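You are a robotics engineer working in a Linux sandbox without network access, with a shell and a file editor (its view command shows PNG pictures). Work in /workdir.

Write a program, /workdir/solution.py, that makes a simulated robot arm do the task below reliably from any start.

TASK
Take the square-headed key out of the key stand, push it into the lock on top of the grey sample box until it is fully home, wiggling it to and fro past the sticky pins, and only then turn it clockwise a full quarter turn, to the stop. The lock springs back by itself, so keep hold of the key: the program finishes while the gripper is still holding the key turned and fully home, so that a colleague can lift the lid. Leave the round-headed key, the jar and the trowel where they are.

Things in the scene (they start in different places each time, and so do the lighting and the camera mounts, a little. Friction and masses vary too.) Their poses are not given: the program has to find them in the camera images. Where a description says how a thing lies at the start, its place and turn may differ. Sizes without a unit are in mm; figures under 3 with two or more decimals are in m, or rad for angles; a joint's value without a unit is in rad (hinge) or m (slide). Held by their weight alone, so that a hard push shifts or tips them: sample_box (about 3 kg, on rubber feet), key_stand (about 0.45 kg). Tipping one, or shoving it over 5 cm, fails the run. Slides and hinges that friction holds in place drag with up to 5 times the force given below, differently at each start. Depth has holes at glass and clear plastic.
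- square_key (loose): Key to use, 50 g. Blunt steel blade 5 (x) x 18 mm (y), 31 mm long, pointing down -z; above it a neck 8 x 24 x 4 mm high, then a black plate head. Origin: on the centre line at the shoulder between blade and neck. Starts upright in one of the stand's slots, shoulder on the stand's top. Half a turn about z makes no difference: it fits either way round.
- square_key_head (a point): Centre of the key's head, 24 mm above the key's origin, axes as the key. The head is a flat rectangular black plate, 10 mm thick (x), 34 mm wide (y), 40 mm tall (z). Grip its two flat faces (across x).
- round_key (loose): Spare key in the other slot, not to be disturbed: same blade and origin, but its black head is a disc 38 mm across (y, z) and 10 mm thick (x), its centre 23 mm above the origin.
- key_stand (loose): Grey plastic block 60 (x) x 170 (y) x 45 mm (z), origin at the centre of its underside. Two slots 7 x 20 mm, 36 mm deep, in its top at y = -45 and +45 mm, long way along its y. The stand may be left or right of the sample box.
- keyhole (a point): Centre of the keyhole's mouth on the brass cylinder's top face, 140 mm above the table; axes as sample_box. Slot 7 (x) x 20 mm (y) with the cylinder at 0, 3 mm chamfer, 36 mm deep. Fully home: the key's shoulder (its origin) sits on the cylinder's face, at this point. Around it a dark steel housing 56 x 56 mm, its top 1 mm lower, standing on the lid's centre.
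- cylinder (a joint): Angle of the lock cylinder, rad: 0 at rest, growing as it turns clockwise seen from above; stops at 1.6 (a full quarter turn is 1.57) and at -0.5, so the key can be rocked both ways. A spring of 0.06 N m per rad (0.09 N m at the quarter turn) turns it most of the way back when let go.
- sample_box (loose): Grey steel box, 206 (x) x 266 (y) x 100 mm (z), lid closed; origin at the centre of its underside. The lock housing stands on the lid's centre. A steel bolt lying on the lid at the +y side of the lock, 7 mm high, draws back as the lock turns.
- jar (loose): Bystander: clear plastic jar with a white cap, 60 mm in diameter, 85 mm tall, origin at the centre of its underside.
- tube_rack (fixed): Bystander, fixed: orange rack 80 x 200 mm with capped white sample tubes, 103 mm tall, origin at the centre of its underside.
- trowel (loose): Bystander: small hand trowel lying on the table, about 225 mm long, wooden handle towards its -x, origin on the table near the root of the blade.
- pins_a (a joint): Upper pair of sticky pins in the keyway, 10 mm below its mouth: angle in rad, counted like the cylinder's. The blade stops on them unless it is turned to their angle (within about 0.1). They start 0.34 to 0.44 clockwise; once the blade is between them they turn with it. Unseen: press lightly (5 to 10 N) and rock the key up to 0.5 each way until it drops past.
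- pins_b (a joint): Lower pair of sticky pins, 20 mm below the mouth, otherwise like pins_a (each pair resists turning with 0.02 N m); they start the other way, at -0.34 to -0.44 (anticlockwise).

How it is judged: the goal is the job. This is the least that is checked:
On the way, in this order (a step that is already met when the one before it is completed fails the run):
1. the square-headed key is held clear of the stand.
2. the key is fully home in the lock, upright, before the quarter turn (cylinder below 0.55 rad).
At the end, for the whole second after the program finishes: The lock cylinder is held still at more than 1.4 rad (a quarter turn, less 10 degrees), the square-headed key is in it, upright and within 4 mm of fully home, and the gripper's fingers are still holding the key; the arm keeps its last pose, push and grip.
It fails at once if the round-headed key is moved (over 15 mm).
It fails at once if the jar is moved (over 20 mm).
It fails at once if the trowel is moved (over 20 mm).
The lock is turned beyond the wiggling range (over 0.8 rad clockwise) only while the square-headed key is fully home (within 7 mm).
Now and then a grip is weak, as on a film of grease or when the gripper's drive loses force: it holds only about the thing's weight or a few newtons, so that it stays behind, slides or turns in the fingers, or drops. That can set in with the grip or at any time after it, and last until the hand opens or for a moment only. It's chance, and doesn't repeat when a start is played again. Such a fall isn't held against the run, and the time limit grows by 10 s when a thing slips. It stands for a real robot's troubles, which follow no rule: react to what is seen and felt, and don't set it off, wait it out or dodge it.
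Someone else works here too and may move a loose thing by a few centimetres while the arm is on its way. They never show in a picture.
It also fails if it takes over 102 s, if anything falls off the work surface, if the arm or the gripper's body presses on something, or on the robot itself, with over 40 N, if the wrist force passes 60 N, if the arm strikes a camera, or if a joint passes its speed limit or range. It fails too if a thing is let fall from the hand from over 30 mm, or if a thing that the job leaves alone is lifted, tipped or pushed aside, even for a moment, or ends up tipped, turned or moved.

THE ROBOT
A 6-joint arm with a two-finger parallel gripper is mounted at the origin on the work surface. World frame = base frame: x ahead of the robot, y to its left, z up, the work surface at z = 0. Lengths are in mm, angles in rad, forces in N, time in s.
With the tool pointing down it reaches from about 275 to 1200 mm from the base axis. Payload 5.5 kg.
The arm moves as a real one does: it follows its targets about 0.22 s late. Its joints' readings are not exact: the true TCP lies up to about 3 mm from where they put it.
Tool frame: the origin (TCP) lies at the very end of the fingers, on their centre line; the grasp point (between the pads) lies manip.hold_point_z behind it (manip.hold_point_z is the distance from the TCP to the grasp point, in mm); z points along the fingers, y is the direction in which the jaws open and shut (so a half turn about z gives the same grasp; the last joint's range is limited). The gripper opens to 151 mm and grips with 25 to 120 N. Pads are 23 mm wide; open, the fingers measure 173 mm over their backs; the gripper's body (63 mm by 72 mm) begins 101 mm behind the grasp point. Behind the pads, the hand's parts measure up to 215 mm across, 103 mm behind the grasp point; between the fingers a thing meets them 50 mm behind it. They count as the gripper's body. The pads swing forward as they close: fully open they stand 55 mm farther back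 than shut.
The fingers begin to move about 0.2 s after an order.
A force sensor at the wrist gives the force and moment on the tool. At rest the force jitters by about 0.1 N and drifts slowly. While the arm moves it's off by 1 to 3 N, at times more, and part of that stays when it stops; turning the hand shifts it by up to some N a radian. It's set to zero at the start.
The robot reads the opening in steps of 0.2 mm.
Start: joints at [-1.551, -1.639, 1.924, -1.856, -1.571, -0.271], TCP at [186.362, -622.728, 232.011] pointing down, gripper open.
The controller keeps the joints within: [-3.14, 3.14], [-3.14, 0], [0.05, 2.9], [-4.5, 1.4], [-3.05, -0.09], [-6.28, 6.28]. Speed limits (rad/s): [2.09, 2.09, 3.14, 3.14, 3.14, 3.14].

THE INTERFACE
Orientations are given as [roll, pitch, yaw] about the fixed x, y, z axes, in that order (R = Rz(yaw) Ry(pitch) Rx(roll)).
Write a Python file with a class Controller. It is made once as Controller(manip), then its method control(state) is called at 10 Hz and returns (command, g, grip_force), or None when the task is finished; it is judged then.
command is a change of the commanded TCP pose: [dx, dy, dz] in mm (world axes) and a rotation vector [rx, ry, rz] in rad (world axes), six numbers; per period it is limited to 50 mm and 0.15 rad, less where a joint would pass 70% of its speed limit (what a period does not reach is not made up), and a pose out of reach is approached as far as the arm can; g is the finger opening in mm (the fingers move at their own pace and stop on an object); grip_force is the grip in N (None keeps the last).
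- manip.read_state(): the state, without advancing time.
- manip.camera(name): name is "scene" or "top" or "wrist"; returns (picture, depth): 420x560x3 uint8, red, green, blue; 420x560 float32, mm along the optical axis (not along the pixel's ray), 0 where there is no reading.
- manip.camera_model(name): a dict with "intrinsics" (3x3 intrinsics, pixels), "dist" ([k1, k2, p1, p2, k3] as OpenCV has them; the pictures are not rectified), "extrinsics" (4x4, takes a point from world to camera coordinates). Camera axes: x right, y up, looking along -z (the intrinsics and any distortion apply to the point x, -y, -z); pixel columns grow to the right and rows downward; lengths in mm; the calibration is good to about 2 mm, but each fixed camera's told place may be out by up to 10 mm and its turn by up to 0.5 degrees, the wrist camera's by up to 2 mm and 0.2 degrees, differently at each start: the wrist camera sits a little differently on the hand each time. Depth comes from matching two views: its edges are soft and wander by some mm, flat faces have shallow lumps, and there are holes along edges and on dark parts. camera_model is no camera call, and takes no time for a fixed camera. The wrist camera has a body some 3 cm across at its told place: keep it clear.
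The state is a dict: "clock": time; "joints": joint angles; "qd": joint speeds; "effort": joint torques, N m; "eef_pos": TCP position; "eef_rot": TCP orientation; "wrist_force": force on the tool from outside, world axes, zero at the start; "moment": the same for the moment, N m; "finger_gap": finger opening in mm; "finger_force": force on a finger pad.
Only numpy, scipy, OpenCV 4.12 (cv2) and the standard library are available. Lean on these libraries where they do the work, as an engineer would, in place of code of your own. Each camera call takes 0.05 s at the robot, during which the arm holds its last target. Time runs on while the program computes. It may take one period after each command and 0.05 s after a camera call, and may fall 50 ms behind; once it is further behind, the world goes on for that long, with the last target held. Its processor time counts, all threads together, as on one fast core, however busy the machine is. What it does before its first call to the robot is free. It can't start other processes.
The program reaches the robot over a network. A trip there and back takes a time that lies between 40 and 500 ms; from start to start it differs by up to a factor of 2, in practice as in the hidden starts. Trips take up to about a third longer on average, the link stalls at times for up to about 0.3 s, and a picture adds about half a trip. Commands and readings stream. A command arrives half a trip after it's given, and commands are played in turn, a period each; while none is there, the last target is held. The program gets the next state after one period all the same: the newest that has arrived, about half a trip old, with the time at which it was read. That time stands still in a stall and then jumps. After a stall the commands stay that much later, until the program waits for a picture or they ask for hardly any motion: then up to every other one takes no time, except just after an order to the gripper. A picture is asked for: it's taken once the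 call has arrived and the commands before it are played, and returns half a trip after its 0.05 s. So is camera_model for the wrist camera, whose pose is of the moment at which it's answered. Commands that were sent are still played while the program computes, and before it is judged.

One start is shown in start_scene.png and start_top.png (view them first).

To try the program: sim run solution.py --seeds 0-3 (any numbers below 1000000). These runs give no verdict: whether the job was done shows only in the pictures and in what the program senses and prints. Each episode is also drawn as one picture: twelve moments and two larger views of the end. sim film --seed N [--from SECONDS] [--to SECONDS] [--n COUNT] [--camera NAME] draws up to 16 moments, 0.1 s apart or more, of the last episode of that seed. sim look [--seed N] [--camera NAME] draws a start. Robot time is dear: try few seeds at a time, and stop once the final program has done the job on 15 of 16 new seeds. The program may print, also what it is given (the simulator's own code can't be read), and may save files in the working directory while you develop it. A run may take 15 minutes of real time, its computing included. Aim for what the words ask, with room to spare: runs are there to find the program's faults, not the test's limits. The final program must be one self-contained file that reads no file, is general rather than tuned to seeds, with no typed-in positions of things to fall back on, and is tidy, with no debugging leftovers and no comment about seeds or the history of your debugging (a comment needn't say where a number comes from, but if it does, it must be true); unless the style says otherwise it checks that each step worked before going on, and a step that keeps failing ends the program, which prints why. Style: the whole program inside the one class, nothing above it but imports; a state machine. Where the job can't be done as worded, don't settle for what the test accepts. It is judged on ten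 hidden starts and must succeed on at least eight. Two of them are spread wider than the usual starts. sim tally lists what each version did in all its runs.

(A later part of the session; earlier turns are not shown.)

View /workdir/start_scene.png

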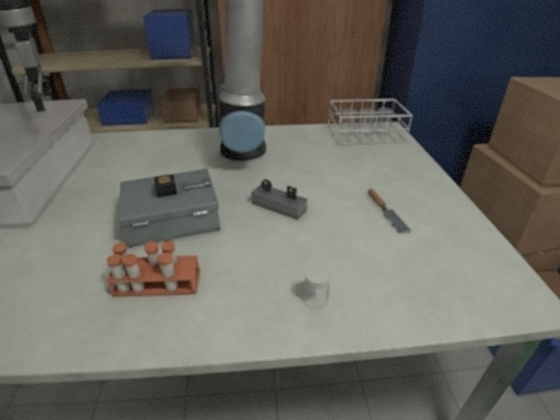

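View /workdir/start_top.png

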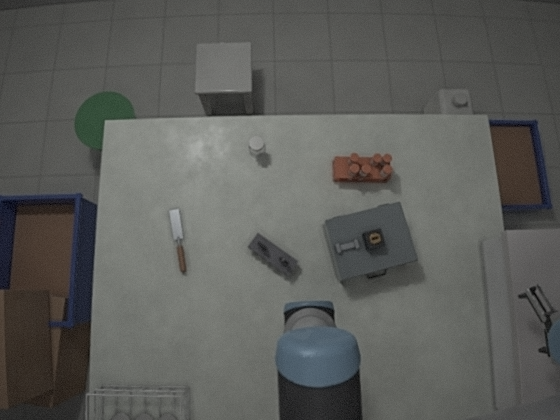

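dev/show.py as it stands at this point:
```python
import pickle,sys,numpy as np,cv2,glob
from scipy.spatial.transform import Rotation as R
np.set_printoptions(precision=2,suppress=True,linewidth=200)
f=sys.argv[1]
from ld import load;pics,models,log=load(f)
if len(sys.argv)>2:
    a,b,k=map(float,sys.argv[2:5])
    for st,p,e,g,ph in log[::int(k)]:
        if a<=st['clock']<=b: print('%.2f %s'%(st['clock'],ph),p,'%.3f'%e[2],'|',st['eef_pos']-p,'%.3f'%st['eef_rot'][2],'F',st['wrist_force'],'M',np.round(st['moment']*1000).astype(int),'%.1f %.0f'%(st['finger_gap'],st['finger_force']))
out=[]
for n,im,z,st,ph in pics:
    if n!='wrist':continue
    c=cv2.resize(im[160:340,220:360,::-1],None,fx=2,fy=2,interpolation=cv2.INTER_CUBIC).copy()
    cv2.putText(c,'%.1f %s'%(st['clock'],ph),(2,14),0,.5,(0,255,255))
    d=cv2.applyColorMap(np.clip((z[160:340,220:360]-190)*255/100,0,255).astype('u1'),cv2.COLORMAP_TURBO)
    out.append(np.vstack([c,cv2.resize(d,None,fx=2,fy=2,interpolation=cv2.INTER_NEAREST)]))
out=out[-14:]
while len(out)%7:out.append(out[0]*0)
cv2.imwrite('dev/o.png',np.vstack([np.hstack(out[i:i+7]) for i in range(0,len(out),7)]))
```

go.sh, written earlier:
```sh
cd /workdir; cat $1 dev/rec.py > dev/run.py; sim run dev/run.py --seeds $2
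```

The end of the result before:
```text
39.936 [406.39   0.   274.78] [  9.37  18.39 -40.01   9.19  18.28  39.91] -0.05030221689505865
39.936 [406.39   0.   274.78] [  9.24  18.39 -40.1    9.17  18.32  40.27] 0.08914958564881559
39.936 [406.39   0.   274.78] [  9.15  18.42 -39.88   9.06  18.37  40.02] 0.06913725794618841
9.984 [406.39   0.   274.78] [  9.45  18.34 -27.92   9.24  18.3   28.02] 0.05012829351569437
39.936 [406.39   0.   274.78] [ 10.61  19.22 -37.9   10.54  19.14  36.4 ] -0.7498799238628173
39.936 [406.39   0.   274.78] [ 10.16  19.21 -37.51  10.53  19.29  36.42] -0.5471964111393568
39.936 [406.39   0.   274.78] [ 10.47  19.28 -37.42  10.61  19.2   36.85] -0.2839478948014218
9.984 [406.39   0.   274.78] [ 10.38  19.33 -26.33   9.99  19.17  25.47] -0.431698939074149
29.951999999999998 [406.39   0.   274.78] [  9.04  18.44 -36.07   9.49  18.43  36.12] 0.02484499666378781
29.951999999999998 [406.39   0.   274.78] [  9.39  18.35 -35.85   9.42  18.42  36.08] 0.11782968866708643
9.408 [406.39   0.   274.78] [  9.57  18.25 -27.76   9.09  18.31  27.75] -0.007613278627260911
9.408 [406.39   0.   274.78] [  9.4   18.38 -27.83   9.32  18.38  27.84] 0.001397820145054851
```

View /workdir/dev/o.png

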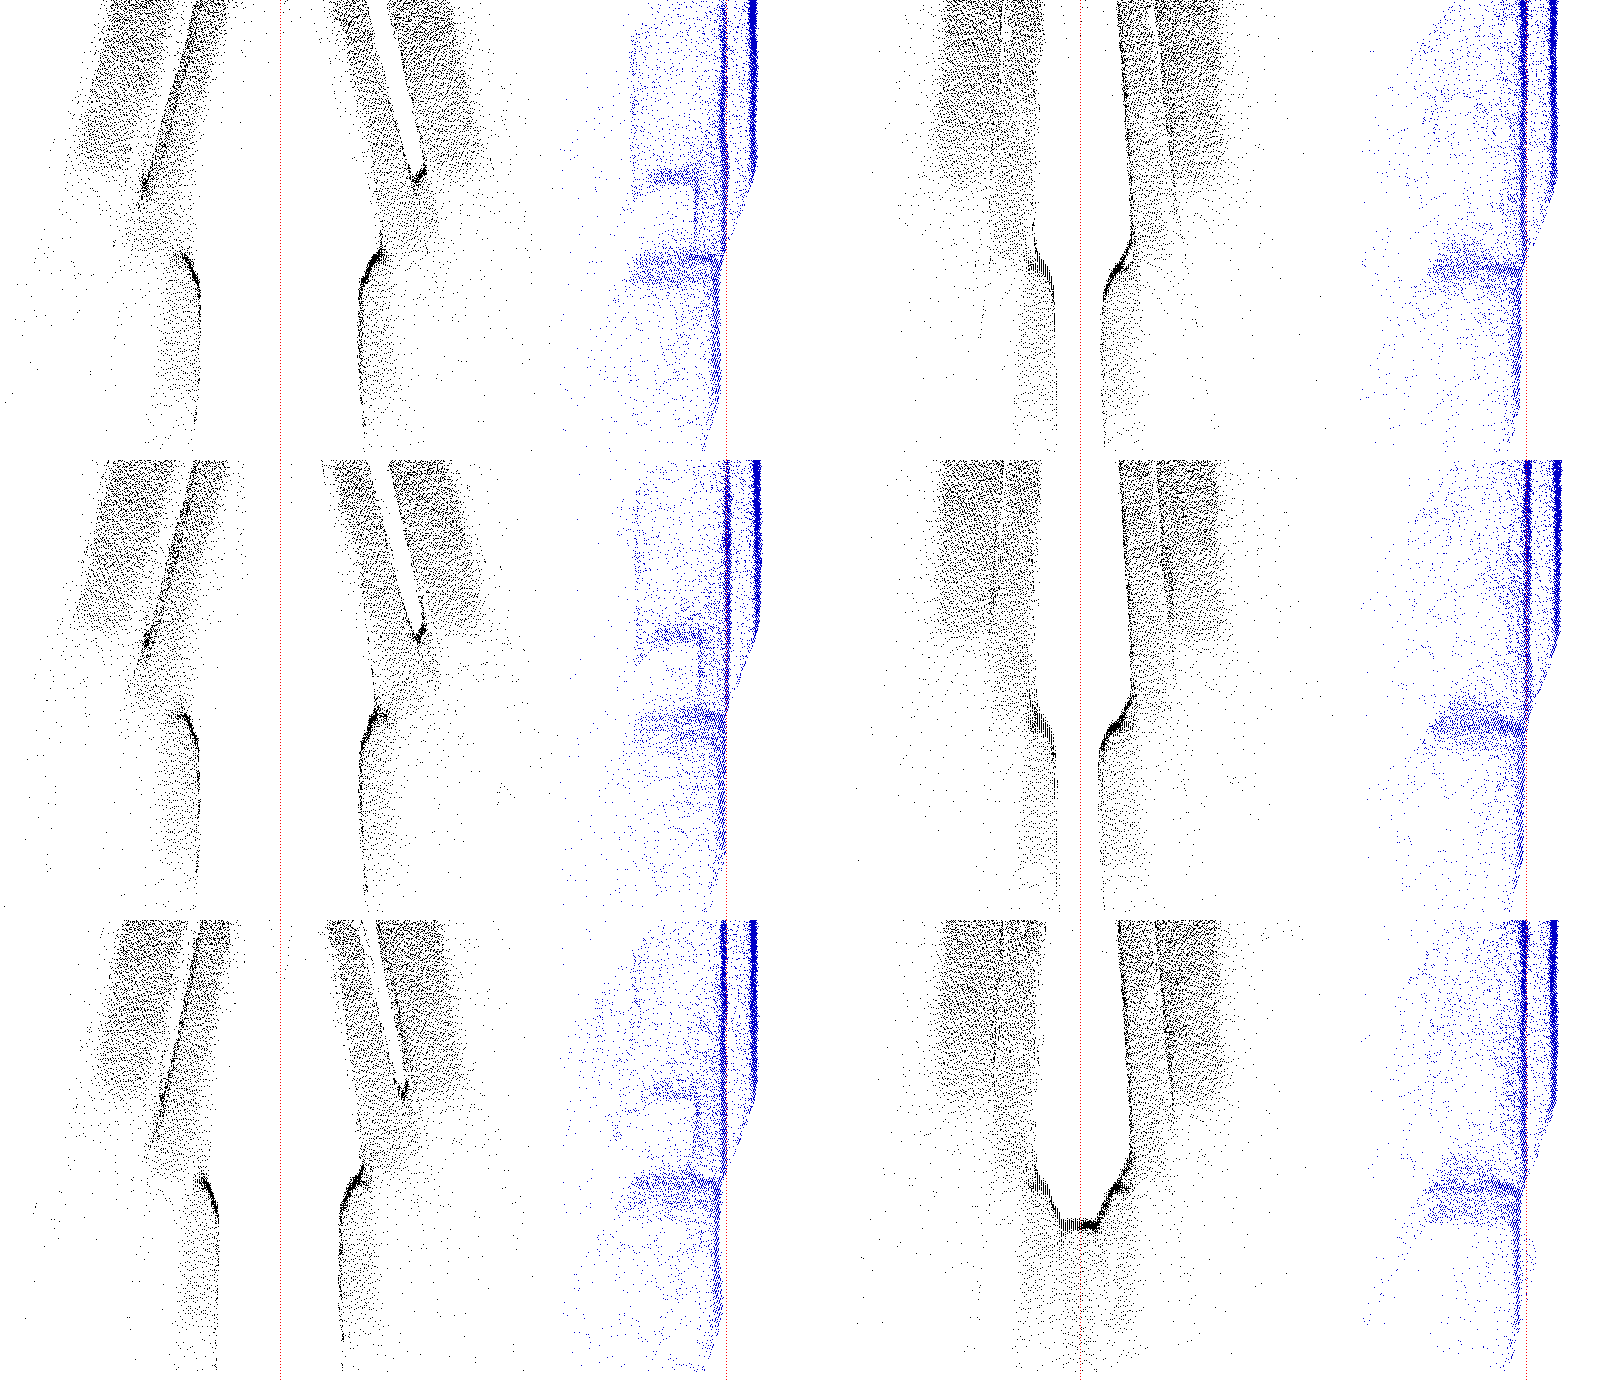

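```bash
cd /workdir; cat > solution.py <<'E'
from collections import Counter

import cv2
import numpy as np
from scipy.optimize import least_squares
from scipy.spatial.transform import Rotation


class Controller:
    """Takes the square-headed key from its stand, works it into the lock and holds it turned.

    A state machine: each state is a generator that yields one command per period and
    returns the name of the next state. Units are mm, rad, N and s.
    """

    # How often each state may be entered before the program gives up.
    STATES = {"survey": 3, "find_key": 7, "grasp": 7, "lift": 6, "put_back": 4, "find_lock": 6,
              "push": 20, "assess": 24, "rock": 7, "regrip": 5, "withdraw": 4, "turn": 4,
              "confirm": 4, "turn_back": 3, "lost": 4}

    # Things: (height of the top face, size in x and y).
    BOX, STAND = (100.0, (206.0, 266.0)), (45.0, (60.0, 170.0))
    SLOTS = (-45.0, 45.0)
    LOCK_HEIGHT = 140.0
    BRASS = ((11.0, 16.5), (15.1, 10.0))   # half sizes of the two bars that form the cylinder's face
    BLADE, HEAD_TOP = 31.0, 44.0           # the key's tip and top, from its shoulder
    STOPS = (10.0, 20.0, 31.0)             # depth of the tip on the upper pins, on the lower, at home
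    PIN_ANGLE, ROCK_LIMIT = 0.41, 0.5

    # Hand.
    GRIP_HEIGHT = 10.0                     # fingertips above the key's shoulder
    OPEN, AJAR = 28.0, 20.0
    GRIP, HARD_GRIP = 60.0, 110.0
    LINK_FACE = 19.0                       # tool x of the finger links' face nearest the wrist camera
    SENSOR_ARM = 370.0                     # force sensor to TCP

    # Contact. The arm gives like a spring, so how far the target leads it sets the force.
    PRESS, MAX_LEAD = 7.0, 2.0
    STOP_TORQUE = 0.25
    TRAVEL_HEIGHT = 215.0
    LAST_RETRY = 82.0                      # later than this there is no time to turn a second time

    def __init__(self, manip):
        self.manip = manip
        self.now = None                    # newest robot state
        self.fresh = True                  # whether it is newer than the one before
        self.pos = self.rot = None         # commanded TCP pose
        self.gap, self.grip = self.OPEN, self.GRIP
        self.cameras = {}
        self.stand = self.box = None       # (xy, yaw)
        self.slot = self.lock = None       # mouths of the square key's slot and of the keyhole
        self.tip = self.lean = None        # the key's tip and turn in the tool frame
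        self.aim = None                    # commanded place of the tip
        self.angle = 0.0                   # commanded clockwise turn of the key from the box's axes
        self.lead = 0.6                    # lead that gives the pressing force
        self.tare = None
        self.blocked = False
        self.stop_felt = False
        self.phase, self.trouble = "survey", ""
        self.commands = self.run()

    def control(self, state):
        self.fresh = self.now is None or state["clock"] > self.now["clock"]
        self.now = state
        command = next(self.commands, None)
        return None if command is None else (command, self.gap, self.grip)

    def run(self):
        self.pos, self.rot = self.measured()
        visits = Counter()
        while self.phase in self.STATES:
            visits[self.phase] += 1
            if visits[self.phase] > self.STATES[self.phase]:
                self.phase = self.report("failed", f"{self.phase} keeps failing ({self.trouble})")
                break
            self.phase = yield from getattr(self, self.phase)()
        print("Done: the key is home and held turned." if self.phase == "done"
              else f"Gave up: {self.trouble}")

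    def report(self, following, trouble):
        self.trouble = trouble
        print(f"{self.now['clock']:.1f} s, {self.phase}: {trouble}")
        return following

    # ---------------------------------------------------------------- states

    def survey(self):
        """Find the box and the stand roughly, with the fixed cameras."""
        area = np.array([200.0, -600.0]), np.array([1100.0, 700.0])
        views = []
        for name in ("top", "scene"):
            views.append(self.shot(name))
            self.box = self.box or self.match_block(views, self.BOX, *area)
            stand = self.match_block(views, self.STAND, *area)
            if self.box and stand:
                self.stand = stand
                yield from self.move(self.pos + [0, 0, 60])
                yield from self.move([*stand[0], 260.0], self.down(stand[1]))
                return "find_key"
        yield from self.wait(5)
        return self.report("survey", "the box and the stand are not both seen")

    def find_key(self):
        """Look at the stand from near by and pick the flat-topped head."""
        xy, yaw = self.stand
        self.gap = self.OPEN
        yield from self.goto([*(xy + 30 * self.axes(yaw)[:2, 1]), 160.0], self.down(yaw))
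        view = self.shot("wrist")
        if not self.locate_stand(view):
            yield from self.goto(self.pos + [0, 0, 140])
            if not self.locate_stand(self.shot("wrist")):
                return self.report("failed", "the stand is not where it was seen")
            return self.report("find_key", "the stand has moved")
        if self.slot is None:
            return self.report("find_key", "no square head is seen in the stand")
        return "grasp"

    def grasp(self):
        """Check from just above the key, straddle its head and close."""
        for _ in range(3):
            expected = self.slot
            yield from self.goto(expected + [0, 0, self.HEAD_TOP + 10], self.down(self.stand[1]))
            if not self.locate_stand(self.shot("wrist")) or self.slot is None:
                return self.report("find_key", "the key is not under the hand")
            if np.linalg.norm(self.slot - expected) < 5:
                break
        else:
            return self.report("find_key", "the key does not stay in one place")
        yield from self.goto(self.slot + [0, 0, self.GRIP_HEIGHT], self.down(self.stand[1]), 90)
        for _ in range(3):
            if (yield from self.close()):
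                return "lift"
            yield from self.release(self.OPEN)
        yield from self.move(self.pos + [0, 0, 60], speed=120)
        return self.report("find_key", "no firm grip on the key")

    def lift(self):
        """Draw the key out and see that it came along."""
        yield from self.goto(self.slot + [0, 0, self.GRIP_HEIGHT + self.BLADE + 10], speed=90)
        self.tip = None
        if not self.locate_in_hand(self.shot("wrist")):
            yield from self.release(self.OPEN)
            return self.report("find_key", "the key stayed behind")
        if self.slipped() or not self.firm():
            return self.report("put_back", "the grip is weak")
        return "find_lock"

    def put_back(self):
        """Lower a poorly held key into its slot, so that it can be gripped afresh."""
        self.take_tare()
        self.aim = self.pos + self.rot.apply(self.tip)
        gap = self.aim[2] - self.slot[2]
        yield from self.move(self.pos - [0, 0, max(gap - 2, 0)], speed=40)
        self.aim = self.pos + self.rot.apply(self.tip)
        yield from self.sink(self.slot[2], 12.0, self.stand[1])
        held = self.locate_in_hand(self.shot("wrist"))
        if held and self.slot[2] - self.tip_now()[2] < 6:
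            yield from self.move(self.pos + [0, 0, 25], speed=60)
            return self.report("find_lock", "the key does not go back into its slot; going on")
        yield from self.release(self.OPEN)
        return "grasp"

    def find_lock(self):
        """Carry the key to the box, find the keyhole and bring the tip just above it."""
        xy, yaw = self.box
        yield from self.move([*self.pos[:2], self.TRAVEL_HEIGHT], speed=300)
        for rise in (0, 0, 90, 0):
            xy, yaw = self.box
            behind = xy + 30 * self.axes(yaw)[:2, 1]
            yield from self.goto([*behind, self.TRAVEL_HEIGHT + rise], self.down(yaw), 350)
            view = self.shot("wrist")
            if not self.locate_in_hand(view):
                return self.report("lost", "the key is gone from the hand")
            if self.locate_lock(view) and not rise and np.linalg.norm(self.box[0] - xy) < 25:
                break
        else:
            return self.report("find_lock", "the keyhole is not seen")
        yield from self.goto(*self.hand_for(self.lock + [0, 0, 6], self.box[1] - self.angle), 90)
        view = self.shot("wrist")
        if not self.locate_in_hand(view):
            return self.report("lost", "the key is gone from the hand")
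        face = self.fit_brass(view, self.lock, self.box[1] - self.angle)
        if face is None or np.linalg.norm(face[0] - self.lock) > 3:
            return self.report("find_lock", "the box has moved")
        self.lock = (self.lock + face[0]) / 2
        self.take_tare()
        self.aim = self.lock + [0, 0, 2.5]
        yield from self.move(*self.hand_for(self.aim, self.box[1] - self.angle), 30)
        return "push"

    def push(self):
        """Press the key in until something stops it, or until it is past the next stop."""
        stop = next((s for s in self.STOPS if s > self.depth() + 0.5), self.STOPS[-1])
        self.blocked = yield from self.sink(self.lock[2], stop, self.box[1] - self.angle)
        return "assess"

    def assess(self):
        """See how deep the key really is (it may have slid in the fingers) and choose what follows."""
        if not self.locate_in_hand(self.shot("wrist")):
            return self.report("lost", "the key is gone from the hand")
        yield from self.wait(1)
        self.aim = self.pos + self.rot.apply(self.tip)
        depth = self.depth()
        print('   assess', self.now['clock'], round(depth, 2), self.blocked, self.load().round(1), round(self.lead, 2), round(self.angle, 2), (self.aim - self.lock).round(1))
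        if depth < 6:
            return self.report("withdraw", "the blade does not enter the keyhole")
        if self.slipped() or not self.firm():
            return self.report("regrip", "the key slips in the fingers")
        if depth > self.BLADE - 2:
            return "turn"
        return "rock" if self.blocked else "push"

    def rock(self):
        """Press lightly and rock the key to and fro until it drops past the pins."""
        start = self.depth()
        side = 1 if start < sum(self.STOPS[:2]) / 2 else -1
        for goal, dwell in ((self.PIN_ANGLE, 14), (self.ROCK_LIMIT, 5), (-self.ROCK_LIMIT, 5)):
            goal *= side
            while dwell:
                self.angle += np.clip(goal - self.angle, -0.035, 0.035)
                dwell -= abs(goal - self.angle) < 1e-6
                yield from self.press(self.box[1] - self.angle)
                if self.depth() > start + 1.2:
                    self.angle -= np.clip(self.angle, -0.05, 0.05)
                    return "push"
        self.angle = 0.0
        return self.report("push", "the key does not drop past the pins")

    def regrip(self):
        """Let the key stand in the lock and take it again, squarely."""
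        yield from self.release(self.AJAR)
        self.locate_in_hand(self.shot("wrist"))
        depth = np.clip(self.depth(), 0, self.BLADE)
        height = self.BLADE - depth + self.GRIP_HEIGHT
        yield from self.goto(self.lock + [0, 0, height], self.down(self.box[1] - self.angle), 50)
        self.take_tare()
        yield from self.close()
        self.tip = None
        if not self.locate_in_hand(self.shot("wrist")):
            return self.report("lost", "the key is not between the fingers")
        self.aim = self.pos + self.rot.apply(self.tip)
        return "push"

    def withdraw(self):
        """Back out of the keyhole's mouth, to aim again."""
        yield from self.move(self.pos + [0, 0, 15], speed=50)
        return "find_lock"

    def turn(self):
        """Turn clockwise, pressing the key home, until the stop is felt."""
        while self.angle < 1.55:
            self.angle += min(0.06, 0.015 + 0.3 * (1.55 - self.angle))
            yield from self.press(self.box[1] - self.angle)
        self.stop_felt = False
        running = self.torque()
        for _ in range(40):
            self.angle = min(self.angle + 0.012, 1.85)
            yield from self.press(self.box[1] - self.angle)
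            if self.angle_now() < 1.55:
                running = self.torque()
            elif self.torque() > running + self.STOP_TORQUE:
                self.stop_felt = True
                self.angle = self.angle_now() + 0.01
                break
        for _ in range(10):
            yield from self.press(self.box[1] - self.angle)
        return "confirm"

    def confirm(self):
        """See that the cylinder is turned and the key is home and held."""
        yield from self.wait(4)
        view = self.shot("wrist")
        if not self.locate_in_hand(view):
            return self.report("lost", "the key is gone from the hand")
        face = self.fit_brass(view, self.lock, self.box[1] - 1.6)
        turned = self.box[1] - face[1] > 1.52 if face else self.stop_felt
        home = self.depth() > self.BLADE - 2.5
        print('   confirm', self.now['clock'], face and (self.box[1] - face[1], (face[0] - self.lock).round(2)), self.stop_felt, self.angle_now(), self.depth(), self.load().round(1), self.torque(), self.now['finger_force'])
        if turned and home and (self.firm() or self.now["clock"] > self.LAST_RETRY):
            return "done"
        return self.report("turn_back", f"turned {turned}, home {home}, firmly held {self.firm()}")

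    def turn_back(self):
        """Let the spring down, so that the key can be gripped afresh."""
        self.aim = self.pos + self.rot.apply(self.tip)
        while self.angle > 0:
            self.angle = max(self.angle - 0.08, 0.0)
            yield from self.press(self.box[1] - self.angle)
        yield from self.wait(4)
        return "regrip"

    def lost(self):
        yield from self.release(self.OPEN)
        return self.report("failed", "the key was dropped")

    # ---------------------------------------------------------------- motion

    @staticmethod
    def axes(yaw):
        return Rotation.from_euler("z", yaw).as_matrix()

    @staticmethod
    def down(yaw):
        """Fingers down, with the jaws across the x axis of a thing turned by yaw."""
        return Rotation.from_euler("xyz", [np.pi, 0.0, yaw - np.pi / 2])

    def measured(self):
        return np.array(self.now["eef_pos"], float), Rotation.from_euler("xyz", self.now["eef_rot"])

    def step(self, pos, rot):
        command = np.r_[pos - self.pos, (rot * self.rot.inv()).as_rotvec()]
        self.pos, self.rot = pos, rot
        yield command

    def wait(self, periods):
        for _ in range(periods):
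            yield np.zeros(6)

    def move(self, pos, rot=None, speed=450.0):
        """Send a straight move that starts and ends softly; speed is its peak."""
        start, start_rot = self.pos, self.rot
        shift = np.asarray(pos, float) - start
        turn = np.zeros(3) if rot is None else (rot * start_rot.inv()).as_rotvec()
        length = np.linalg.norm(shift)
        periods = 1 + int(max(15.7 * length / speed, 0.55 * length ** 0.5, 13 * np.linalg.norm(turn)))
        for share in (1 - np.cos(np.linspace(0, np.pi, periods + 1)[1:])) / 2:
            yield from self.step(start + share * shift, Rotation.from_rotvec(share * turn) * start_rot)

    def goto(self, pos, rot=None, speed=450.0):
        """Move through free space and wait until the arm is there and at rest."""
        rot = self.rot if rot is None else rot
        for _ in range(2):
            yield from self.move(pos, rot, speed)
            for _ in range(25):
                at, at_rot = self.measured()
                if np.linalg.norm(at - self.pos) < 0.4 and (at_rot * rot.inv()).magnitude() < 0.002:
                    return
                yield from self.wait(1)
            if np.linalg.norm(self.now["wrist_force"]) > 6:
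                return
            self.pos, self.rot = self.measured()   # the controller cut the move short

    def close(self):
        """Close the fingers; returns whether they hold the head firmly."""
        self.gap, self.grip = 0.0, self.GRIP
        shut = 0
        for _ in range(30):
            yield from self.wait(1)
            shut += self.fresh and self.now["finger_gap"] < 11.5
            if shut > 4:
                break
        return self.firm()

    def release(self, gap):
        self.gap, self.grip = gap, self.GRIP
        for _ in range(25):
            yield from self.wait(1)
            if self.now["finger_gap"] > gap - 1.5:
                break

    # ---------------------------------------------------------------- the held key

    def firm(self):
        return 4 < self.now["finger_gap"] < 11.5 and self.now["finger_force"] > 0.6 * self.GRIP

    def slipped(self):
        return (abs(self.tip[2] - self.BLADE - self.GRIP_HEIGHT) > 4 or abs(self.tip[0]) > 9
                or self.lean.magnitude() > 0.12)

    def hand_for(self, tip, yaw):
        """TCP pose that holds the key upright with its tip at a given place."""
        rot = self.down(yaw) * self.lean.inv()
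        return tip - rot.apply(self.tip), rot

    def tip_now(self):
        pos, rot = self.measured()
        return pos + rot.apply(self.tip)

    def depth(self):
        return self.lock[2] - self.tip_now()[2]

    def angle_now(self):
        turn = self.measured()[1] * self.lean * self.down(self.box[1]).inv()
        return -turn.as_rotvec()[2]

    def take_tare(self):
        self.tare = np.array(self.now["wrist_force"]), np.array(self.now["moment"])

    def load(self):
        """Force on the tip. Its sideways part comes from the moment, which drifts less."""
        push = self.now["wrist_force"][2] - self.tare[0][2]
        moment = 1000 * (self.now["moment"] - self.tare[1])
        arm = self.measured()[1].apply(self.tip + [0, 0, self.SENSOR_ARM])
        return np.array([(moment[1] + arm[0] * push) / arm[2], (arm[1] * push - moment[0]) / arm[2], push])

    def torque(self):
        return self.now["moment"][2] - self.tare[1][2]

    def press(self, yaw, free_to=np.inf):
        """One period of pressing down lightly while giving way sideways.

        Above the height free_to no contact is expected, and the key may go faster.
        """
        load = self.load()
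        if self.fresh:
            side = np.linalg.norm(load[:2])
            if side > 1.0:
                self.aim[:2] += load[:2] / side * min(0.03 * (side - 1.0), 0.06 + 0.006 * side)
            if load[2] > 3:
                self.lead = np.clip(self.lead * (self.PRESS / load[2]) ** 0.04, 0.35, 1.4)
        height = self.tip_now()[2]
        goal = height - self.lead
        if load[2] < self.PRESS:
            goal = min(goal, max(free_to, height - self.MAX_LEAD))
        self.aim[2] = max(goal, self.aim[2] - 0.6)
        turn = (self.down(yaw) * self.lean.inv() * self.rot.inv()).as_rotvec()
        turn *= min(1.0, 0.08 / max(np.linalg.norm(turn), 1e-9))
        rot = Rotation.from_rotvec(turn) * self.rot
        yield from self.step(self.aim - rot.apply(self.tip), rot)

    def sink(self, mouth, depth, yaw):
        """Press down to a little past a depth below the mouth; returns whether something stopped the key."""
        lowest, since = self.tip_now()[2], self.now["clock"]
        while lowest > mouth - depth - 2.5:
            yield from self.press(yaw, mouth - depth + 0.5)
            height = self.tip_now()[2]
            if height < lowest - 0.15:
                lowest, since = height, self.now["clock"]
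            patience = 0.7 if self.load()[2] > 3.5 and mouth - height > depth - 1.5 else 2.0
            if self.now["clock"] > since + patience:
                return True
        return False

    # ---------------------------------------------------------------- seeing

    def shot(self, name):
        """A picture with a ray and a world point (NaN without depth) for every pixel."""
        first = name not in self.cameras
        if first:
            model = self.manip.camera_model(name)
        rgb, depth = self.manip.camera(name)
        self.now = self.manip.read_state()
        depth = np.where(depth > 0, depth, np.nan)[..., None]
        frame = np.eye(4)
        if name == "wrist":
            frame[:3, 3], rot = self.measured()
            frame[:3, :3] = rot.as_matrix()
        if first:
            pixels = np.indices(depth.shape[:2], float)[::-1].reshape(2, -1).T[:, None]
            flat = cv2.undistortPoints(pixels, model["intrinsics"], model["dist"])[:, 0]
            mount = np.linalg.inv(model["extrinsics"] @ frame)
            rays = (np.c_[flat, np.ones(len(flat))] * [1, -1, -1] @ mount[:3, :3].T).reshape(rgb.shape)
            eye = mount[:3, 3]
            if name == "wrist":
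                eye = eye - self.mount_error(eye + rays * depth)
            self.cameras[name] = eye, rays
        eye, rays = self.cameras[name]
        local = eye + rays * depth
        eye, rays = frame[:3, 3] + frame[:3, :3] @ eye, rays @ frame[:3, :3].T
        return {"rgb": rgb.astype(np.float32), "eye": eye, "rays": rays, "points": eye + rays * depth,
                "local": local}

    def mount_error(self, local):
        """Error of the wrist camera's told place, from where it sees the two outer finger links."""
        x, y, z = local.reshape(-1, 3).T
        links = (z > -100) & (z < -70) & (x > 14) & (x < 26) & (abs(y) < 70)
        if min((links & (y > 0)).sum(), (links & (y < 0)).sum()) < 200:
            return np.zeros(3)
        face = np.median(x[links])
        links &= abs(x - face) < 2
        middle = (y[links & (y > 0)].mean() + y[links & (y < 0)].mean()) / 2
        print('   mount', round(face, 2), round(middle, 2))
        return np.clip([face - self.LINK_FACE, middle, 0.0], -3, 3)

    @staticmethod
    def on_plane(view, mask, height):
        """Where the rays of the masked pixels meet a level plane."""
        rays = view["rays"][mask]
        return view["eye"] + rays * ((height - view["eye"][2]) / rays[:, 2:])

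    def outside(self, points, xy, yaw, half):
        """How far points lie outside a rectangle (negative within it)."""
        return (abs((points[..., :2] - xy) @ self.axes(yaw)[:2, :2]) - half).max(-1)

    def match_block(self, views, block, low, high, around=0.0, spread=np.pi / 2):
        """Rough (xy, yaw) of a grey block in an area, by matching its top to a height map."""
        height, size = block
        cell = 5.0
        shape = np.ceil((high - low) / cell).astype(int)
        points = np.concatenate([view["points"].reshape(-1, 3) for view in views])
        rgb = np.concatenate([view["rgb"].reshape(-1, 3) for view in views])
        keep = (points[:, :2] > low).all(1) & (points[:, :2] < high).all(1) & (points[:, 2] < height + 65)
        points, rgb = points[keep], rgb[keep]
        wrong = (rgb[:, 0] > 1.4 * rgb[:, 2] + 5) | (points[:, 2] < height - 18)
        votes = np.where(wrong, -1.0, points[:, 2] < height + 18)
        index = np.ravel_multi_index(((points[:, :2] - low) / cell).astype(int).T, shape)
        grid = np.bincount(index, votes, shape.prod()) / np.bincount(index, None, shape.prod()).clip(1)
        grid = grid.reshape(shape).astype(np.float32)
        reach = int((np.hypot(*size) / 2 + 20) / cell)
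        offsets = np.mgrid[-reach:reach + 1, -reach:reach + 1].transpose(1, 2, 0) * cell
        best, found = 0.5, None
        for yaw in around + np.arange(-spread, spread, 0.06):
            out = self.outside(offsets, 0.0, yaw, np.divide(size, 2))
            top, ring = out < 0, (out >= 0) & (out < 20)
            kernel = (top / top.sum() - 0.5 * ring / ring.sum()).astype(np.float32)
            score = cv2.filter2D(grid, -1, kernel, borderType=cv2.BORDER_CONSTANT)
            if score.max() > best:
                best = score.max()
                found = low + (np.array(np.unravel_index(score.argmax(), shape)) + 0.5) * cell, yaw
        return found

    def fit_block(self, view, block, xy, yaw):
        """Centre and yaw of a block's top face, fitted to the edges where the depth falls away."""
        height, half = block[0], np.divide(block[1], 2)
        out, z = self.outside(view["points"], xy, yaw, half), view["points"][..., 2]
        level = z[(out < -5) & (abs(z - height) < 10)]
        if len(level) < 500:
            return None
        height = np.median(level)
        small = np.ones((3, 3), np.uint8)
        face = ((out < 20) & (abs(z - height) < 4)).astype(np.uint8)
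        face = cv2.morphologyEx(face, cv2.MORPH_CLOSE, small)
        near_drop = cv2.dilate((z < height - 6).astype(np.uint8), np.ones((7, 7), np.uint8)) > 0
        edge = self.on_plane(view, (face > cv2.erode(face, small)) & near_drop & (out > -20), height)
        if len(edge) < 100:
            return None
        fit = least_squares(lambda q: self.outside(edge, q[:2], q[2], half) - q[3], [*xy, yaw, 0.0],
                            loss="soft_l1", x_scale=[1, 1, 0.01, 1]).x
        return np.r_[fit[:2], height], fit[2]

    def locate_stand(self, view):
        """Update the stand's pose and the slot that holds the square head (None if neither does)."""
        xy, yaw = self.stand
        rough = self.match_block([view], self.STAND, xy - 190, xy + 190, yaw, 0.7)
        fit = rough and self.fit_block(view, self.STAND, *rough)
        if not fit:
            return False
        centre, yaw = fit
        self.stand, self.slot = (centre[:2], yaw), None
        points = (view["points"].reshape(-1, 3) - centre) @ self.axes(yaw)
        points = points[(abs(points[:, 0]) < 8) & (points[:, 2] > 25) & (points[:, 2] < 50)]
        flattest = 1.8   # the disc falls 4.3 mm at 12 mm from its middle, the plate not at all
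        for y in self.SLOTS:
            strips = [points[abs(points[:, 1] - y - offset) < 2, 2] for offset in (-12, 0, 12)]
            if min(map(len, strips)) < 8:
                continue
            left, middle, right = (np.percentile(strip, 85) for strip in strips)
            sag = abs(middle - (left + right) / 2)
            if sag < flattest and abs(middle - self.HEAD_TOP) < 4:
                top = points[(abs(points[:, 1] - y) < 24) & (points[:, 2] > middle - 3)]
                head = np.percentile(top[:, :2], [2, 98], axis=0).mean(0)
                flattest = sag
                self.slot = centre + self.axes(yaw) @ [*(head + [0, y]) / 2, 0]
                print('   key', y, round(sag, 2), (head - [0, y]).round(2), self.slot.round(1), round(yaw, 3))
        return True

    def locate_lock(self, view):
        """Update the box's pose, the keyhole's place and the cylinder's angle."""
        xy, yaw = self.box
        rough = self.match_block([view], self.BOX, xy - 240, xy + 240, yaw, 0.5)
        lid = rough and self.fit_block(view, self.BOX, *rough)
        if not lid:
            return False
        self.box = rough[0], lid[1]
        points = view["points"][abs(view["points"][..., 2] - self.LOCK_HEIGHT) < 6]
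        housing = points[np.linalg.norm(points[:, :2] - rough[0], axis=1) < 65]
        if len(housing) < 500:
            return False
        seen = np.percentile(housing[:, :2] @ self.axes(lid[1])[:2, :2], [2, 98], axis=0).mean(0)
        guess = np.r_[self.axes(lid[1])[:2, :2] @ seen, np.median(housing[:, 2]) + 0.7]
        face = self.fit_brass(view, guess, lid[1])
        if face is None:
            return False
        self.lock, self.angle = face[0], lid[1] - face[1]
        self.box = self.lock[:2], lid[1]
        print('   lock', self.lock.round(2), round(lid[1], 3), round(self.angle, 3), (guess - self.lock).round(1))
        return True

    def fit_brass(self, view, centre, yaw):
        """Centre and yaw of the cylinder's face, fitted to its colour where the hand does not hide it."""
        hidden = (view["points"][..., 2] > centre[2] + 5).astype(np.uint8)
        clear = cv2.dilate(hidden, np.ones((7, 7), np.uint8)) == 0
        points = self.on_plane(view, clear, centre[2])
        near = np.linalg.norm(points - centre, axis=1) < 27
        points, rgb = points[near], view["rgb"][clear][near]
        if len(points) < 400:
            return None
        warmth = rgb[:, 0] - rgb[:, 2]
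        dull, bright = np.percentile(warmth, [30, 88])
        if bright - dull < 12:
            return None
        brass = np.clip((warmth - dull) / (bright - dull) * 2 - 0.4, 0, 1)

        def misfit(q, softness):
            out = np.minimum(*(self.outside(points, q[:2], q[2], half) for half in self.BRASS))
            mouth = self.outside(points, q[:2], q[2], (6.5, 13.0))
            return (0.5 - 0.5 * np.tanh(out / softness) - brass) * np.clip(mouth, 0, 1)

        fit = [*centre[:2], yaw]
        for softness in (2.5, 0.7):
            result = least_squares(misfit, fit, args=(softness,), x_scale=[1, 1, 0.07], max_nfev=20)
            fit = result.x
        print('   brass', fit.round(3), np.std(result.fun).round(3), len(points), bright - dull)
        return (np.r_[fit[:2], centre[2]], fit[2]) if np.std(result.fun) < 0.22 else None

    def locate_in_hand(self, view):
        """Update the key's pose between the fingers from the top of its head; returns whether it is there."""
        if self.now["finger_gap"] < 4:
            return False
        x, y, z = view["local"].reshape(-1, 3).T
        points = np.c_[x, z][(abs(y) < 2.5) & (abs(x) < 42) & (z > -66) & (z < 2)]
        if len(points) < 100:
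            return False
        # The top is the fullest thin band of points that faces the wrist.
        best, top = 0, None
        for tilt in np.arange(-0.7, 0.7, 0.04):
            level = points @ [np.sin(tilt), np.cos(tilt)]
            counts, edges = np.histogram(level, np.arange(-90, 40, 0.5))
            counts = np.convolve(counts, np.ones(4), "valid")
            if counts.max() > best:
                best, top = counts.max(), points[abs(level - edges[counts.argmax() + 2]) < 1.3]
        if best < 80:
            return False
        middle = abs(top[:, 0] - np.median(top[:, 0])) < 12
        slope, offset = np.polyfit(*top[middle].T, 1)
        tilt = -np.arctan(slope) if abs(slope) > 0.04 else 0.0
        ends = np.percentile(top[:, 0], [2, 98])
        if not 22 < np.ptp(ends) < 40:
            return False
        self.lean = Rotation.from_euler("y", tilt)
        tip = [ends.mean(), 0, offset + slope * ends.mean()] + self.lean.apply([0, 0, self.HEAD_TOP + self.BLADE])
        print('   held', tip.round(2), round(slope, 3), ends.round(1), best, self.now['finger_force'])
        steady = self.tip is not None and np.linalg.norm(tip - self.tip) < 1.5
        self.tip = (tip + self.tip) / 2 if steady else tip
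        return True
E
sh dev/go.sh solution.py 0,1; python3 dev/show.py $(ls dev/r_*.pkl|tail -1) 17 100 2
```

View /workdir/dev/o.png

```text
seed 0: ran (73.02 s, 1.2 s of it while the program computed)
  peaks (forces smoothed over 0.04 s; joint_speed as a share of its limit): {'wrist_N': 14.0, 'joint_speed': 0.45}
  printed:
    /workdir/dev/r_179922536834.pkl
       mount 18.38 -0.03
       key -45.0 0.55 [-0.23 -0.34] [575.6 -88.5  45.6] 0.635
       key -45.0 0.14 [-0.51 -0.6 ] [576.7 -89.7  45.7] 0.635
       held [-0.29  0.   42.08] -0.007 [-15.   14.4] 449.0 59.726736545562744
       held [ 0.18  0.   42.11] 0.0 [-14.8  15.2] 412.0 59.726430773735046
       brass [ 4.35287e+02  2.28461e+02 -3.05000e-01] 0.088 4202 77.0
       lock [435.29 228.46 140.67] -0.297 0.009 [ 0.1 -0.7  0. ]
       held [ 0.3   0.   42.05] 0.008 [-14.9  15.4] 425.0 59.7292560338974
       brass [ 4.35239e+02  2.28141e+02 -2.96000e-01] 0.119 2427 66.0
       held [-0.14  0.   41.98] -0.015 [-15.2  14.9] 400.0 60.84692716598511
       assess 24.5417 0.26 True [-0.1 -0.6  6.7] 0.52 0.01 [-0.   0.  -0.8]
    24.5 s, assess: the blade does not enter the keyhole
       held [ 0.26  0.   42.02] -0.009 [-14.8  15.3] 460.0 59.78295922279358
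       brass [ 4.35316e+02  2.28492e+02 -3.35000e-01] 0.087 4181 77.0
       lock [435.32 228.49 140.68] -0.294 0.041 [ 0.5 -0.5  0. ]
       held [ 0.08  0.   42.01] -0.004 [-15.1  15.3] 428.0 59.78276610374451
       brass [ 4.35465e+02  2.28178e+02 -3.32000e-01] 0.115 2477 64.0
       held [-0.36  0.   41.93] -0.001 [-15.   14.3] 443.0 62.150691747665405
       assess 34.8417 0.99 True [-1.7 -1.3 14.4] 0.46 0.04 [-0.   0.1 -2.2]
    34.8 s, assess: the blade does not enter the keyhole
       held [-0.19  0.   42.05] -0.012 [-15.2  14.8] 449.0 59.79248106479645
       brass [ 4.35308e+02  2.28484e+02 -3.72000e-01] 0.083 4180 77.0
       lock [435.31 228.48 140.66] -0.293 0.078 [ 0.1 -0.6  0. ]
       held [ 0.12  0.   42.07] -0.002 [-15.   15.2] 442.0 59.792189598083496
       brass [ 4.35469e+02  2.27907e+02 -3.71000e-01] 0.105 2422 63.0
       held [ 0.07  0.   42.02] -0.015 [-14.9  15.1] 405.0 61.14991307258606
       assess 47.2417 9.79 True [-1.5 -0.8  6.7] 0.55 0.08 [ -0.5  -0.8 -10.3]
       held [ 0.09  0.   42.08] -0.017 [-14.9  15. ] 433.0 61.449337005615234
       assess 55.1833 19.65 True [-1.4 -0.9  8.3] 0.63 0.43 [ -0.1  -1.4 -20.3]
       held [ 0.05  0.   42.06] -0.001 [-15.4  15.5] 464.0 61.42658746855318
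       assess 63.625 30.64 True [-0.7  0.   7.9] 0.62 -0.36 [ -0.9  -1.4 -31.3]
       held [ 0.17  0.   42.03] 0.001 [-15.2  15.6] 474.0 61.444346424832474
       brass [434.51  225.509  -1.918] 0.168 2461 15.0
       confirm 71.4833 (np.float64(1.62462551425898), array([-0.88, -2.69,  0.  ])) True 1.789287861909169 30.590039209676064 [0.4 0.1 6.7] 0.46092531546796317 61.444346424832474
    Done: the key is home and held turned.
seed 1: ran (49.85 s, 0.83 s of it while the program computed)
  peaks (forces smoothed over 0.04 s; joint_speed as a share of its limit): {'wrist_N': 9.91, 'joint_speed': 0.44}
  printed:
    /workdir/dev/r_179922536834.pkl
       mount 18.56 -1.87
       key 45.0 0.1 [ 0.17 -1.23] [634.9 141.6  44.6] -0.264
       key 45.0 0.47 [-0.27 -1.08] [634.4 141.5  44.5] -0.264
       held [ 0.7   0.   41.39] 0.004 [-14.1  15.5] 472.0 59.65341031551361
       held [ 0.62  0.   41.34] 0.006 [-14.2  15.4] 484.0 59.65639293193817
       brass [ 4.92388e+02 -3.00336e+02  2.55000e-01] 0.083 4365 66.0
       lock [ 492.39 -300.34  140.03] 0.266 0.01 [ 0.3 -0.3  0. ]
       held [ 0.52  0.   41.47] -0.006 [-14.5  15.6] 483.0 59.658713936805725
       brass [ 4.92962e+02 -3.00950e+02  2.49000e-01] 0.103 2512 60.0
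       held [ 0.23  0.   41.39] -0.011 [-14.7  15.1] 474.0 61.0159707069397
       assess 26.1083 9.88 True [-0.8  0.8  8. ] 0.64 0.01 [ -0.2   0.3 -10.5]
       held [ 0.73  0.   41.41] -0.003 [-14.5  16. ] 442.0 61.35195851325989
       assess 33.1083 19.78 True [-0.9  1.5  9.2] 0.74 0.36 [  0.5  -0.  -20.5]
       held [4.000e-02 0.000e+00 4.127e+01] -0.009 [-14.9  14.9] 474.0 61.40172600746155
       assess 40.8333 30.71 True [-0.9  0.7  8.8] 0.71 -0.36 [ -0.7   0.  -31.4]
       held [ 0.39  0.   41.4 ] -0.016 [-14.6  15.4] 440.0 61.70444550290995
       brass [ 492.771 -302.307   -1.35 ] 0.164 2514 13.0
       confirm 48.3667 (np.float64(1.6160819989689275), array([ 0.1 , -1.66,  0.  ])) True 1.7916726653855957 30.740088292208725 [ 0.1 -0.4  8.5] 0.47623120667647134 61.70444550290995
    Done: the key is home and held turned.
seed 0 drawn, picture: /workdir/pics/film_7_0.png
seed 1 drawn, picture: /workdir/pics/film_7_1.png
2 run
Traceback (most recent call last):
  File "/workdir/dev/show.py", line 19, in <module>
    cv2.imwrite('dev/o.png',np.vstack([np.hstack(out[i:i+7]) for i in range(0,len(out),7)]))
                            ~~~~~~~~~^^^^^^^^^^^^^^^^^^^^^^^^^^^^^^^^^^^^^^^^^^^^^^^^^^^^^^
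ValueError: need at least one array to concatenate
```

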